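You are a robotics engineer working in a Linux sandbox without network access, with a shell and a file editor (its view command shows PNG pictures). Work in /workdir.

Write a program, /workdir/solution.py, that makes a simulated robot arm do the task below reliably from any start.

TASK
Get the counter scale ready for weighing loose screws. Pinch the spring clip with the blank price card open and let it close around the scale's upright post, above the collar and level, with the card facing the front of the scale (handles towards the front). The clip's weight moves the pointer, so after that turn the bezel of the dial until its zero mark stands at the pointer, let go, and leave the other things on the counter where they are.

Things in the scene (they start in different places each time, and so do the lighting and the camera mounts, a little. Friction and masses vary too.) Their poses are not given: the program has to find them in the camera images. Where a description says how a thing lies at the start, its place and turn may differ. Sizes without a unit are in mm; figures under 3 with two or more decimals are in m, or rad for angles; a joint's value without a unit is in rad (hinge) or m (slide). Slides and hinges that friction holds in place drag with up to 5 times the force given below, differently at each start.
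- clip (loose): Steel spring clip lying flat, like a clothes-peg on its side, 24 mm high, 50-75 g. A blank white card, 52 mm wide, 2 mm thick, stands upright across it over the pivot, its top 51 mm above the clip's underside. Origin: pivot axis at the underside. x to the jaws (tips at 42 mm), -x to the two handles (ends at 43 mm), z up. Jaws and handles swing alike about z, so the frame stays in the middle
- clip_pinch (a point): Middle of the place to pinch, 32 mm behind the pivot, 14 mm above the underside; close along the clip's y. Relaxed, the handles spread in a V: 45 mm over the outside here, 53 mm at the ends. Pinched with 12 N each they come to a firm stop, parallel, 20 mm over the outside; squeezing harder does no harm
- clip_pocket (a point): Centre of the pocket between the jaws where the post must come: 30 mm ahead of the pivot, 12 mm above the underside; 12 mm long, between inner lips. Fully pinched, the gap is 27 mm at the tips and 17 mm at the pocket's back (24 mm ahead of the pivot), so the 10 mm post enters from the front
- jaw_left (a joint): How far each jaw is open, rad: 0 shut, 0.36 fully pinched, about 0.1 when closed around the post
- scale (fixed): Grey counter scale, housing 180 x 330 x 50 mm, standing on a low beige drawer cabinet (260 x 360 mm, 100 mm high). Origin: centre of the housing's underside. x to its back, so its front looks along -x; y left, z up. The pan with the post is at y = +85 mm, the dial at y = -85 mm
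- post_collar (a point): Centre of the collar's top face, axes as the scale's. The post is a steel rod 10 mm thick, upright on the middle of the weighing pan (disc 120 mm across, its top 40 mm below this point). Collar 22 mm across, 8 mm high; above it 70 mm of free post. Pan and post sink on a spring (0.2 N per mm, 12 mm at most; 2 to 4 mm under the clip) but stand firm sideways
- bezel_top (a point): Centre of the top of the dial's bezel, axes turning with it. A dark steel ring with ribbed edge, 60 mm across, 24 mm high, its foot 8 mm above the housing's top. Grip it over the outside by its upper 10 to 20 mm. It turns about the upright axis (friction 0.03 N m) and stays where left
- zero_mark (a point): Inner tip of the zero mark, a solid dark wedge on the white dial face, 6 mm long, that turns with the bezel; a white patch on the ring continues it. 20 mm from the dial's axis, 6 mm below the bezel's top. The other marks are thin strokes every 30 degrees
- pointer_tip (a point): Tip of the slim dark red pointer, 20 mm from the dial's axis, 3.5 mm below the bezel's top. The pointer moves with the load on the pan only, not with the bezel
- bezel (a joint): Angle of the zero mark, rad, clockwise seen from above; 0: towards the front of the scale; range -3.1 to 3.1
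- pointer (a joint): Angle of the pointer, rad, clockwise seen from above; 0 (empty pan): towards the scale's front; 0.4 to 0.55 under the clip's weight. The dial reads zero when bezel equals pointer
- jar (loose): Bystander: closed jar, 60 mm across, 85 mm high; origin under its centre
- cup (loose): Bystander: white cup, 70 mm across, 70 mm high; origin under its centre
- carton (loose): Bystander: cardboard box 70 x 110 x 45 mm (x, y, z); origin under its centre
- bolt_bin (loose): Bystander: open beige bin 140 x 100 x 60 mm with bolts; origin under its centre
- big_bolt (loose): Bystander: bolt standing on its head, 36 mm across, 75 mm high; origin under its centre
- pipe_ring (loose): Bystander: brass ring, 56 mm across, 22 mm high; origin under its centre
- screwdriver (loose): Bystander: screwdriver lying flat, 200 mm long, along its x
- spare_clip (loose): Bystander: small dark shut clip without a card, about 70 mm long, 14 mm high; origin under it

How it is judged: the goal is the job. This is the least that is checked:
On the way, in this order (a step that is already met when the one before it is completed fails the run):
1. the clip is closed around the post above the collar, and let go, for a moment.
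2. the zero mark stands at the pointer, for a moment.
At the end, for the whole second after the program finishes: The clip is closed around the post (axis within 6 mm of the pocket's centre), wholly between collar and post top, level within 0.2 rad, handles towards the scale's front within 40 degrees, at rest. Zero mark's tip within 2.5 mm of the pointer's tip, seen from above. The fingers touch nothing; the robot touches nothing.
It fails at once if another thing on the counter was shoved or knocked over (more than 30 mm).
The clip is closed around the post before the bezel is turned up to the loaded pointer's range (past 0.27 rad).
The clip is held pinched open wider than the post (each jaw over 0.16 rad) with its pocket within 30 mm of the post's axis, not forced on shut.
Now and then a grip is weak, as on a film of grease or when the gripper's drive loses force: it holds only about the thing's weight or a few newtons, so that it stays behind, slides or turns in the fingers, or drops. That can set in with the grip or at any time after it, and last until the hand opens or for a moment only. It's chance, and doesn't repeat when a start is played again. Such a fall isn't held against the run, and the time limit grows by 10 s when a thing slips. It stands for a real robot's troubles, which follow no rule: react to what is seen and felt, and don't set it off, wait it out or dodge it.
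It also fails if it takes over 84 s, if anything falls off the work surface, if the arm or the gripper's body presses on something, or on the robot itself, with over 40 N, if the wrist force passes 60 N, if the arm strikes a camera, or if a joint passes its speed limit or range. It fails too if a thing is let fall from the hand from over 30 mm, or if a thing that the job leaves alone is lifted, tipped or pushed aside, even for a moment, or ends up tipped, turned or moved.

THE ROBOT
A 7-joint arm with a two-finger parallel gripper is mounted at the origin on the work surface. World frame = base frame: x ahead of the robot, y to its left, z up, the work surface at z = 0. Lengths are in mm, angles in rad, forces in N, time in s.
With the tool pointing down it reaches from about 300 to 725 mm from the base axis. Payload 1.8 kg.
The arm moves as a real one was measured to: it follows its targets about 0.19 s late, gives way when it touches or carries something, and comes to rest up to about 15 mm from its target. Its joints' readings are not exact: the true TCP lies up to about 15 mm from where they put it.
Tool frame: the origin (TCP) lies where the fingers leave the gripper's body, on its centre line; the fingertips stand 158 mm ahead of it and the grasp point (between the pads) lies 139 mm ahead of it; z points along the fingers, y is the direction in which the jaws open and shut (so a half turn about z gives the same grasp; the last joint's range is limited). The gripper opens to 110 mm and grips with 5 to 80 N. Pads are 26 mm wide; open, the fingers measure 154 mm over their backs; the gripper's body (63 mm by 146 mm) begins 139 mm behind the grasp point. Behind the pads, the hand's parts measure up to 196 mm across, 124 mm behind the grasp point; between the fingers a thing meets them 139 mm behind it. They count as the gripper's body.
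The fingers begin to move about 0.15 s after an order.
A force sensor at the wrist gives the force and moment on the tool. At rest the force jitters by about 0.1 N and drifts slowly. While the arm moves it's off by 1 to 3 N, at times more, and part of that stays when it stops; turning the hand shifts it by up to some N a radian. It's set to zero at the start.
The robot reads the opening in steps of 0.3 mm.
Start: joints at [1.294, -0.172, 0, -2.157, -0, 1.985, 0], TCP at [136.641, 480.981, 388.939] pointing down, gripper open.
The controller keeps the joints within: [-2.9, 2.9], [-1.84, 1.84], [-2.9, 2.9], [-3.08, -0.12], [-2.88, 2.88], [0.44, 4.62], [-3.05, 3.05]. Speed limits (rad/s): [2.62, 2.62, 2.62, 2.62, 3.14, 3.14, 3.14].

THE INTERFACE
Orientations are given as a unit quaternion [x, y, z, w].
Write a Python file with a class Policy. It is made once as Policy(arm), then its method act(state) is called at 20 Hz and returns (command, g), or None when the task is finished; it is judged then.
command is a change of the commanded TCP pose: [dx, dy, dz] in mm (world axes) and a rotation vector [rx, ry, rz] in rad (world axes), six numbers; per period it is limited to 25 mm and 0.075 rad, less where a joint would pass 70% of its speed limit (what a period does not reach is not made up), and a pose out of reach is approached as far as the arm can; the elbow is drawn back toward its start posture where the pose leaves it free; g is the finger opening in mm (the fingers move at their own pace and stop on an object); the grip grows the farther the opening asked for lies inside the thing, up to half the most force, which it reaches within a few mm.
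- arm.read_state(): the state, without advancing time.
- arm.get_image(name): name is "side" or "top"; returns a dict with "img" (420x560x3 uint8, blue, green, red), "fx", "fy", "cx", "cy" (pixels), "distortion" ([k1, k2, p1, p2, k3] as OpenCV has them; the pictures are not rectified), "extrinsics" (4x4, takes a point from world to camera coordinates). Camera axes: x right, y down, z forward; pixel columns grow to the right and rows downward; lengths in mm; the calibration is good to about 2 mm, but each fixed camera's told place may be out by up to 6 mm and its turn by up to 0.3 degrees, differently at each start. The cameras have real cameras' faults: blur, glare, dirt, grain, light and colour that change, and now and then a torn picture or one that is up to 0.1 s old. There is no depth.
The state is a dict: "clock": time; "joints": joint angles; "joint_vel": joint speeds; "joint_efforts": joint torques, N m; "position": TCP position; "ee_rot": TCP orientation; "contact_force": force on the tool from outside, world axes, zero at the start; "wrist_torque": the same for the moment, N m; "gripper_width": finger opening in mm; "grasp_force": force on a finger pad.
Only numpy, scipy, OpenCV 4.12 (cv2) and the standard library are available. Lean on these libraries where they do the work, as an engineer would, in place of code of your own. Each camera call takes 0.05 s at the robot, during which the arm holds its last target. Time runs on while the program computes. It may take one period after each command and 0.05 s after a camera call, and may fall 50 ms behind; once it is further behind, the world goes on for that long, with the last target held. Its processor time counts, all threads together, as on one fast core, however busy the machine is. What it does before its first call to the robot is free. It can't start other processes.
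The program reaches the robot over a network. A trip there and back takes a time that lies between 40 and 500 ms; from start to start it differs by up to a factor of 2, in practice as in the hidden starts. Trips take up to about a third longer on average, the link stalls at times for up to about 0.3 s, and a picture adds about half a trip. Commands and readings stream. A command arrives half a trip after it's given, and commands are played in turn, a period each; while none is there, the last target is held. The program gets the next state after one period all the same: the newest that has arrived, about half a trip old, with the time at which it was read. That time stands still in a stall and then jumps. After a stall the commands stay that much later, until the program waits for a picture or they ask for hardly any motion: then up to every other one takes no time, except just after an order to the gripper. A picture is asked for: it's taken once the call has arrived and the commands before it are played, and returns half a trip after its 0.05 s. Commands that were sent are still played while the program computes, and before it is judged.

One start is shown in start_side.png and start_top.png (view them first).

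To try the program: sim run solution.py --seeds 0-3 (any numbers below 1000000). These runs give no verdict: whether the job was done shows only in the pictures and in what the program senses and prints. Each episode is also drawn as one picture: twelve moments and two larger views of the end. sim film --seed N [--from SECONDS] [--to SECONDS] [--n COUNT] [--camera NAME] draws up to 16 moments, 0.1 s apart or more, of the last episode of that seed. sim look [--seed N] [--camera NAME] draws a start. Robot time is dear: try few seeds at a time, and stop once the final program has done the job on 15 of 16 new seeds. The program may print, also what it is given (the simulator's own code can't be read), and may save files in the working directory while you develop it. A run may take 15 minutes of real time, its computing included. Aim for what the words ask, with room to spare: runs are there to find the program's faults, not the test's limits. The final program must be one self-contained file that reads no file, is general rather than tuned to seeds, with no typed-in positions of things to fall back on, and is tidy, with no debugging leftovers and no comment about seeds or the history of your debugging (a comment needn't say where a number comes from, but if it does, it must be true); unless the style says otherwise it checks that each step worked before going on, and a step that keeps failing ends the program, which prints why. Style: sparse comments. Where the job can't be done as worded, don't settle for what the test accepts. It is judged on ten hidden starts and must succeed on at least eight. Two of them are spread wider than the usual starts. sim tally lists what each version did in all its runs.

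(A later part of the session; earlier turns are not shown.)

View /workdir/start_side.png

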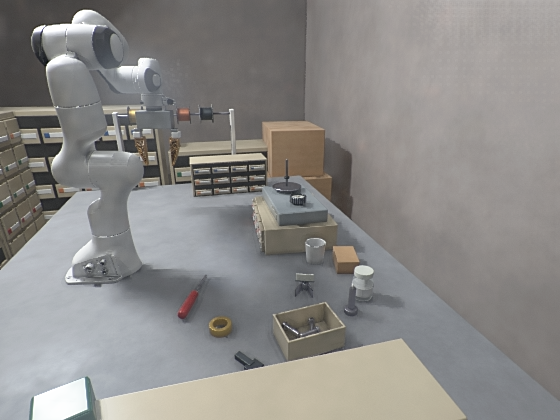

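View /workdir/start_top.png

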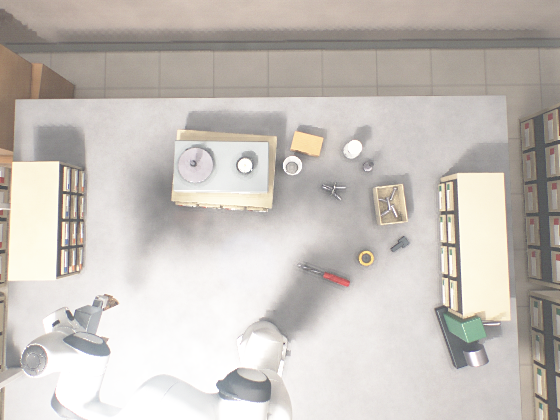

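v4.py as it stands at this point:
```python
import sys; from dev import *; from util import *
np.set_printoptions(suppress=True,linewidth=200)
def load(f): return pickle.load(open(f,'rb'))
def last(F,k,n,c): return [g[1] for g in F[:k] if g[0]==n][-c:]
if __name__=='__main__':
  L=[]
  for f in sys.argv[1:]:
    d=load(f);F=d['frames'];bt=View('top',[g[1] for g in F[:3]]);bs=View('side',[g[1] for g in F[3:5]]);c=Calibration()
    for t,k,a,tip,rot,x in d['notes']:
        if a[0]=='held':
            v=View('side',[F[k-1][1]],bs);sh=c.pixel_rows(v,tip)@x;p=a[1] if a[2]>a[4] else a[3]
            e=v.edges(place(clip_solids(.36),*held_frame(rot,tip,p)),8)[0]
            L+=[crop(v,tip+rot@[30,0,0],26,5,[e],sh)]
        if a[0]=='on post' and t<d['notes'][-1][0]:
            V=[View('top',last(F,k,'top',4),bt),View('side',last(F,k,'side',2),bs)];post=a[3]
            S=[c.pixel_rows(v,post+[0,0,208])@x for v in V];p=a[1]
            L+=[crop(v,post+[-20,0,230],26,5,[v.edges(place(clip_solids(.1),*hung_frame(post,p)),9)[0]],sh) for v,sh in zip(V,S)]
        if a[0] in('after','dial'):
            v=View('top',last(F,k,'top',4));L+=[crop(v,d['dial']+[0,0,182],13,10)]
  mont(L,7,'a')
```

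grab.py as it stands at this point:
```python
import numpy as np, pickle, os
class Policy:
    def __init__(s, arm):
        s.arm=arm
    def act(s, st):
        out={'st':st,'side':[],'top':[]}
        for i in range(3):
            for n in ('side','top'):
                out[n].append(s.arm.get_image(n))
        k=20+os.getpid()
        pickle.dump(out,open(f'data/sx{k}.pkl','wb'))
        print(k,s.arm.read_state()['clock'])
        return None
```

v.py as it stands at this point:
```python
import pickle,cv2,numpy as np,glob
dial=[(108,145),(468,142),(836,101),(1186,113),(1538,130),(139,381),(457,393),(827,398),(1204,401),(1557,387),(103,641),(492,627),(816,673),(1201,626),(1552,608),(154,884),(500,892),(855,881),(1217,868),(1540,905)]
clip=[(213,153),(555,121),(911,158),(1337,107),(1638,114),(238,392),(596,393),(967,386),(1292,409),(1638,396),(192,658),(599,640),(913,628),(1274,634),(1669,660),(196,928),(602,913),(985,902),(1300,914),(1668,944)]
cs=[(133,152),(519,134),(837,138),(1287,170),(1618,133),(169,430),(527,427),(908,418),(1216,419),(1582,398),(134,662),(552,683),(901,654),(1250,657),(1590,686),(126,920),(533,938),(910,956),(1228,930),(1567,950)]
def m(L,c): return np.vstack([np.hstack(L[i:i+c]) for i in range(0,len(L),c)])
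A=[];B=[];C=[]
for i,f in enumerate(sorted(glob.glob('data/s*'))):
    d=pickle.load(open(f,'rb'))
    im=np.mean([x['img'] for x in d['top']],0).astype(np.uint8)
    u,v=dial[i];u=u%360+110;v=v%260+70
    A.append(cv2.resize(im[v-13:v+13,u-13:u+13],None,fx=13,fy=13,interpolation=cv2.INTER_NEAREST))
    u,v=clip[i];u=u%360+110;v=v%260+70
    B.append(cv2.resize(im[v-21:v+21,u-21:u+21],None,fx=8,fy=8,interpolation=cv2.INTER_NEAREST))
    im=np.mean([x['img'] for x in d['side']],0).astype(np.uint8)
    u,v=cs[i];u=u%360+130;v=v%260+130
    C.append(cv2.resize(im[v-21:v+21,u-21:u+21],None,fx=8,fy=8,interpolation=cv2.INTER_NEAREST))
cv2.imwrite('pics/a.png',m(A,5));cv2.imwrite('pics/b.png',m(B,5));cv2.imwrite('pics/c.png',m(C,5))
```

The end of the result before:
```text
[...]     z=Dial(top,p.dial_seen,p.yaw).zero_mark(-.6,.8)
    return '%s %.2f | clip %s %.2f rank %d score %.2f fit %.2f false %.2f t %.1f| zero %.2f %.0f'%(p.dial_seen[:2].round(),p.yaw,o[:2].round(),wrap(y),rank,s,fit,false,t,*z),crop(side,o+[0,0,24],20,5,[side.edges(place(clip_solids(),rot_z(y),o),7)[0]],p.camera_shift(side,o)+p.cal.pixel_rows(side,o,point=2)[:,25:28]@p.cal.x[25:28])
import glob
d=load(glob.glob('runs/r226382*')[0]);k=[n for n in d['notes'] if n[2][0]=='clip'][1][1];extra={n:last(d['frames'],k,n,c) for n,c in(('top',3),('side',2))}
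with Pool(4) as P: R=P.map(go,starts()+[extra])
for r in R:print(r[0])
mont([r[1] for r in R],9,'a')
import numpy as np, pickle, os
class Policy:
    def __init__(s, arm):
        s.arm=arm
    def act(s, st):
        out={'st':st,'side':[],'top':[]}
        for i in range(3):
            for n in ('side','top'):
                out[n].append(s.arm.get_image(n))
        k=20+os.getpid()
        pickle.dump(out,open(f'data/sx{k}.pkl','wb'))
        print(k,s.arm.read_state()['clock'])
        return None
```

```bash
cd /workdir && sim run dev.py --seeds 207 2>&1 | tail -30; sim look --seed 207; sim look --seed 206; ls pics | tail; sim tally | tail -30
```

```text
seed 207: ran (9.92 s, 3.77 s of it while the program computed)
  peaks (forces smoothed over 0.04 s; joint_speed as a share of its limit): {'wrist_N': 2.63, 'joint_speed': 0.31}
  printed:
      1.0 s  scale at [449. 255.], yaw -0.00
      1.0 clip [451.66, -308.37, 0.0] 0.982 0.903 0.381
      2.8 clip [451.64, -308.31, 0.0] 0.988 0.895 0.372
      2.8 clip [466.82, 281.76, 100.0] 3.411 0.828 0.604
      6.6 clip [451.6, -308.32, 0.0] 0.985 0.904 0.383
      6.6 clip [350.92, 423.36, 150.0] 0.007 0.811 0.562
    giving up: the clip is not seen lying flat with its card up
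    runs/r227245_32016.pkl [ 0.0046 -0.0005  0.002  -0.0065  0.0086 -0.0104  0.    ]
seed 207 drawn, picture: /workdir/pics/film_83_207.png
1 run
picture: /workdir/pics/look_2.png
picture: /workdir/pics/look_3.png
look_3.png
part_0_18.png
part_1_13.png
part_2_13.png
s0.png
s1.png
side.png
t0.png
t1.png
top.png
versions 1-11: 41 runs
version 12, f_stage.py: 1 runs, on seeds 9; peak wrist force 7 N, highest fall 69 mm, largest shift of a thing to be left alone 0 mm
version 13, f_front.py: 1 runs, on seeds 10; peak wrist force 6 N, highest fall 46 mm, largest shift of a thing to be left alone 0 mm
version 14, f_pre.py: 1 runs, on seeds 11; peak wrist force 6 N, highest fall 99 mm, largest shift of a thing to be left alone 0 mm
version 15, f_weak.py: 1 runs, on seeds 13; peak wrist force 4 N, highest fall 0 mm, largest shift of a thing to be left alone 0 mm
version 16, f_bezel.py: 1 runs, on seeds 14; peak wrist force 5 N, highest fall 0 mm, largest shift of a thing to be left alone 0 mm
version 17, f_weak.py: 1 runs, on seeds 13; peak wrist force 4 N, highest fall 3 mm, largest shift of a thing to be left alone 0 mm
version 18, f_droop.py: 1 runs, on seeds 20; peak wrist force 8 N, highest fall 1 mm, largest shift of a thing to be left alone 0 mm
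version 19, f_weakpost.py: 1 runs, on seeds 21; peak wrist force 6 N, highest fall 1 mm, largest shift of a thing to be left alone 0 mm
version 20, f_side.py: 1 runs, on seeds 22; peak wrist force 7 N, highest fall 1 mm, largest shift of a thing to be left alone 0 mm
version 21, grab.py: 24 runs, on seeds 100-123; peak wrist force 0 N, highest fall 0 mm, largest shift of a thing to be left alone 0 mm
version 22, solution.py as it stands: 8 runs, on seeds 200-207; peak wrist force 12 N, highest fall 1 mm, largest shift of a thing to be left alone 0 mm
version 23, dev.py: 1 runs, on seeds 207; peak wrist force 3 N, highest fall 0 mm, largest shift of a thing to be left alone 0 mm
```

```bash
cd /workdir && cat > t20.py <<'E'
from v4 import *
d=load(sys.argv[1]);F=d['frames']
top=View('top',[g[1] for g in F[:3]]);side=View('side',[g[1] for g in F[3:5]])
o=np.array([451.6,-308.3,0]);y=.985
L=[crop(top,o+[0,0,24],30,7),crop(side,o+[0,0,24],30,7),crop(side,o+[0,0,24],30,7,[side.edges(place(clip_solids(),rot_z(y),o),5)[0]])]
mont(L,3,'a')
cv2.imwrite('pics/b.png',np.hstack([top.image,side.image]).clip(0,255).astype(np.uint8))
E
python3 t20.py runs/r227245_32016.pkl
```

View /workdir/pics/a.png

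View /workdir/pics/b.png

View /workdir/pics/film_82_206.png

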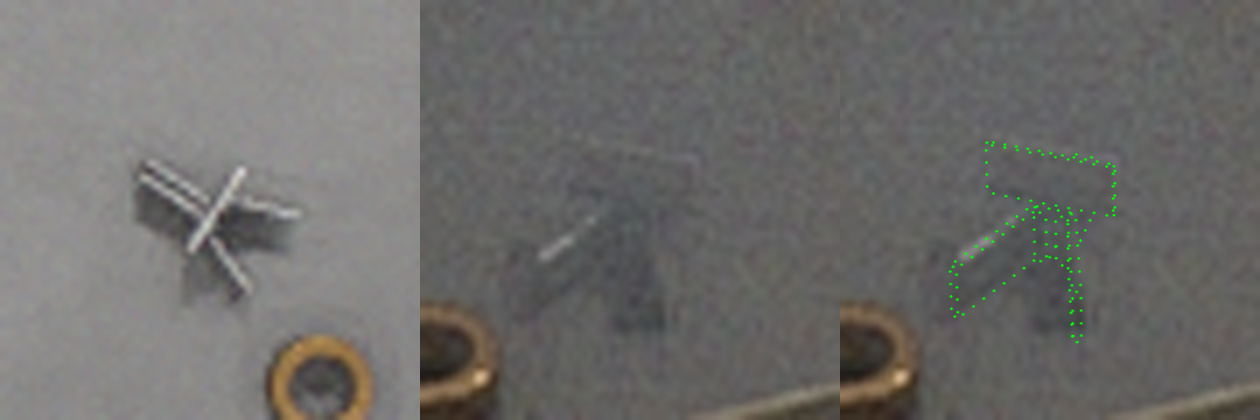

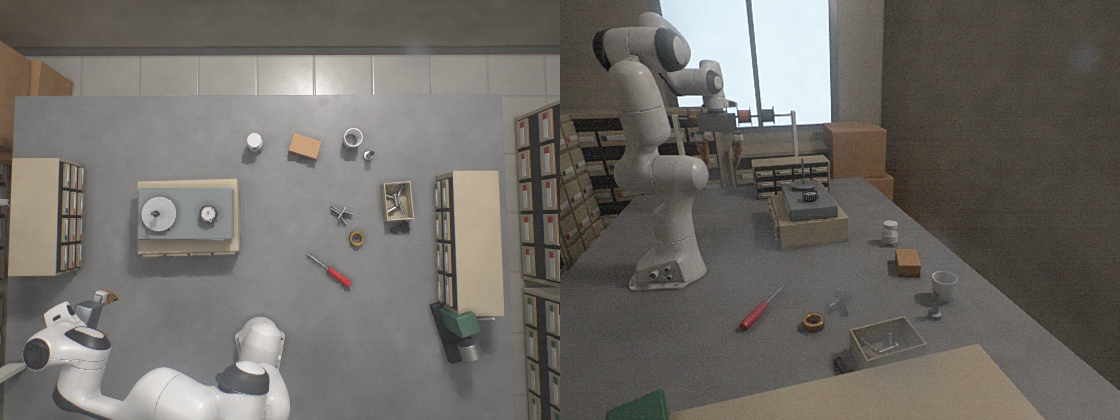

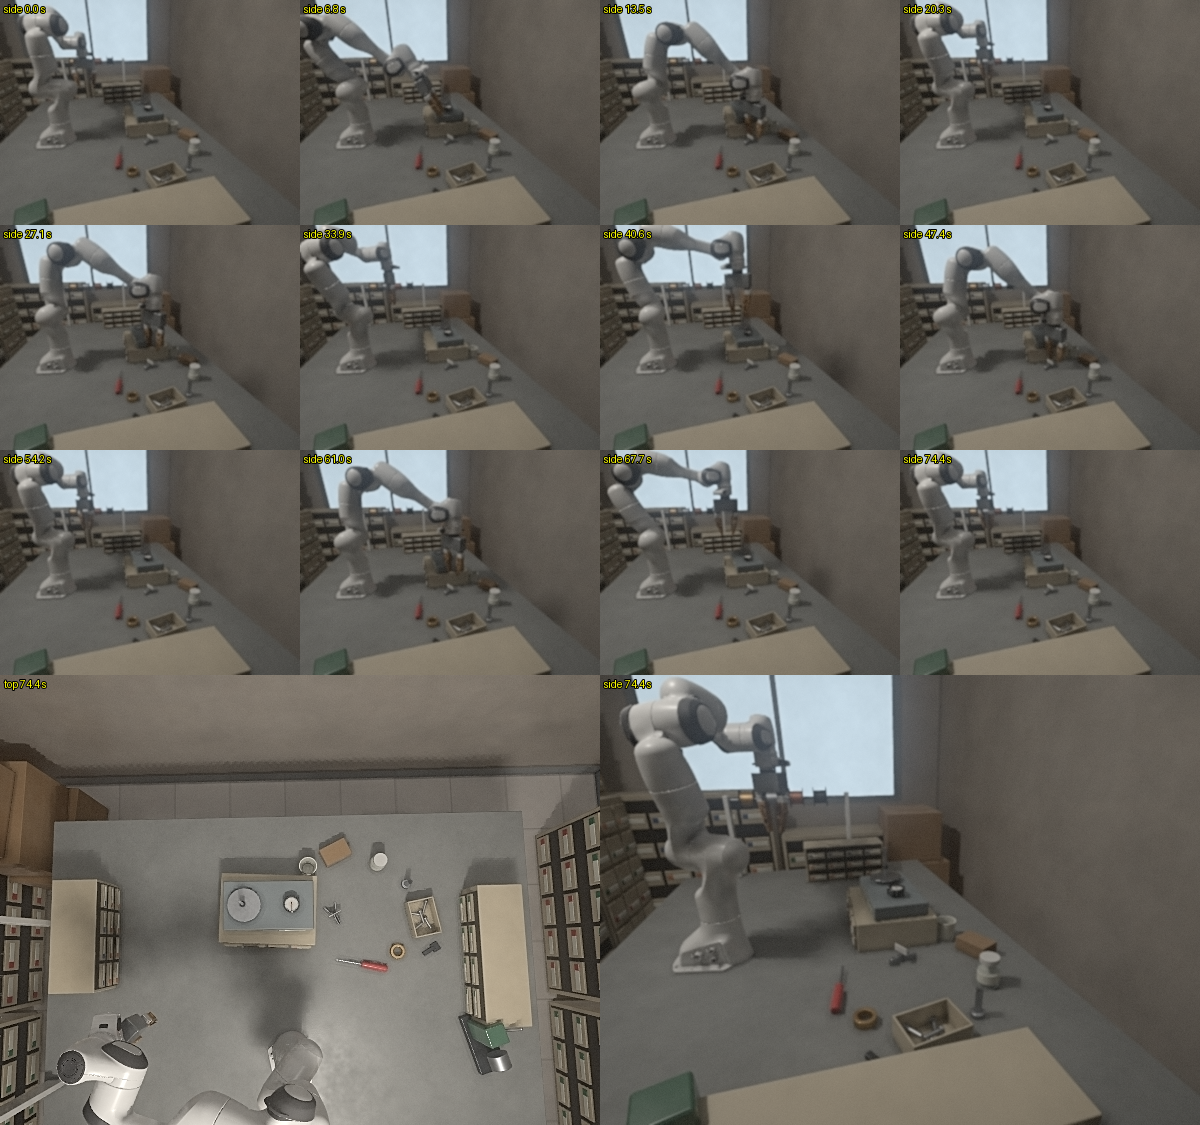

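```bash
cd /workdir && sim run grab.py --seeds 206 | tail -4; python3 - <<'E'
import pickle
d=pickle.load(open('runs/r227245_32016.pkl','rb'));F=d['frames']
pickle.dump(dict(top=[g[1] for g in F[:3]],side=[g[1] for g in F[3:5]]),open('data/sy207.pkl','wb'))
E
cat > t21.py <<'E'
from v4 import *
from multiprocessing import Pool
def go(d):
    top,side=View('top',d['top']),View('side',d['side'][:2]);p=Base(None);it=iter([top,side]);p.view=lambda *a:next(it);p.now=0;p.say=lambda t:0;N=[];p.debug=lambda *a:N.append(a)
    p.survey();c=p.locate_clip(top,side,[0.]);_,o,y,s,fit=N[-1]
    C=[(a,b,m,side.best_shift(side.edges(place(clip_solids(),rot_z(b),a),3),p.camera_shift(side,a),4.2,False)[1]) for m,a,b in clip_candidates(top,0.,lambda P:~p.over_scale(P),24)]
    return dict(o=o,y=y,s=s,fit=fit,dial=p.cal.point(p.dial),yaw=p.yaw,C=C)
with Pool(4) as P: R=P.map(go,starts())
pickle.dump(R,open('truth.pkl','wb'))
L=[]
for d,r in zip(starts(),R):
    top=View('top',d['top']);o,y=r['o'],r['y']
    l=(o-r['dial'])@rot_z(r['yaw'])+[0,DIAL_Y,0]
    print(o[:2].round(),'%.2f'%wrap(y),'cab dist %.0f'%np.linalg.norm((np.abs(l[:2])-[130,180]).clip(0)))
    fp=np.array([[x,s*w,80] for x in(-43,-30,-17) for s in(-1,1) for w in(50,60,70)])@rot_z(y).T+o
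    L.append(crop(top,o,40,2,[fp]))
mont(L,9,'a')
E
python3 t21.py
```

View /workdir/pics/a.png

```text
  peaks (forces smoothed over 0.04 s; joint_speed as a share of its limit): {'wrist_N': 0.05, 'joint_speed': 0.0}
  printed:
    876 1.05
1 run
[ 433. -211.] 0.58 cab dist 263
[ 556. -164.] -1.31 cab dist 193
[ 427. -146.] 0.84 cab dist 199
[ 595. -374.] -2.26 cab dist 458
[ 588. -159.] 0.94 cab dist 243
[ 503. -319.] -0.37 cab dist 264
[ 509. -327.] -2.33 cab dist 413
[ 551. -331.] 2.98 cab dist 399
[ 446. -248.] -1.90 cab dist 234
[ 506. -157.] 0.23 cab dist 179
[ 463. -161.] -2.15 cab dist 231
[ 555. -321.] -2.38 cab dist 313
[ 610. -161.] -1.38 cab dist 246
[ 584. -143.] 1.34 cab dist 160
[ 465. -294.] -2.88 cab dist 321
[ 446. -140.] -0.44 cab dist 77
[ 510. -332.] -2.69 cab dist 290
[ 546. -392.] 1.44 cab dist 377
[ 488. -232.] 0.23 cab dist 222
[ 397. -288.] 1.95 cab dist 379
[ 494. -271.] -2.11 cab dist 244
[ 582. -131.] -0.22 cab dist 188
[ 450. -246.] 2.44 cab dist 269
[ 542. -118.] -3.05 cab dist 77
[ 533. -199.] -0.16 cab dist 266
[ 578. -304.] 1.47 cab dist 393
[ 524. -258.] 2.21 cab dist 362
[ 429. -257.] 1.61 cab dist 188
[ 656. -262.] 1.65 cab dist 227
[ 363. -390.] 1.28 cab dist 376
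[ 531. -249.] -0.56 cab dist 249
[ 660. -169.] 2.51 cab dist 79
[ 427. -247.] -0.35 cab dist 215
[ 443. -288.] -2.81 cab dist 327
[ 459. -206.] -3.06 cab dist 326
[ 584. -291.] 3.00 cab dist 250
[ 619. -162.] -0.23 cab dist 212
[ 579. -262.] 0.87 cab dist 323
[ 575. -396.] -2.30 cab dist 378
[ 415. -209.] -2.61 cab dist 103
[ 515. -173.] -2.67 cab dist 69
[ 587. -298.] -0.43 cab dist 233
[ 445. -215.] -0.35 cab dist 228
[ 536. -163.] 3.12 cab dist 282
[ 468. -244.] -1.14 cab dist 136
[ 452. -308.] 0.98 cab dist 382
```

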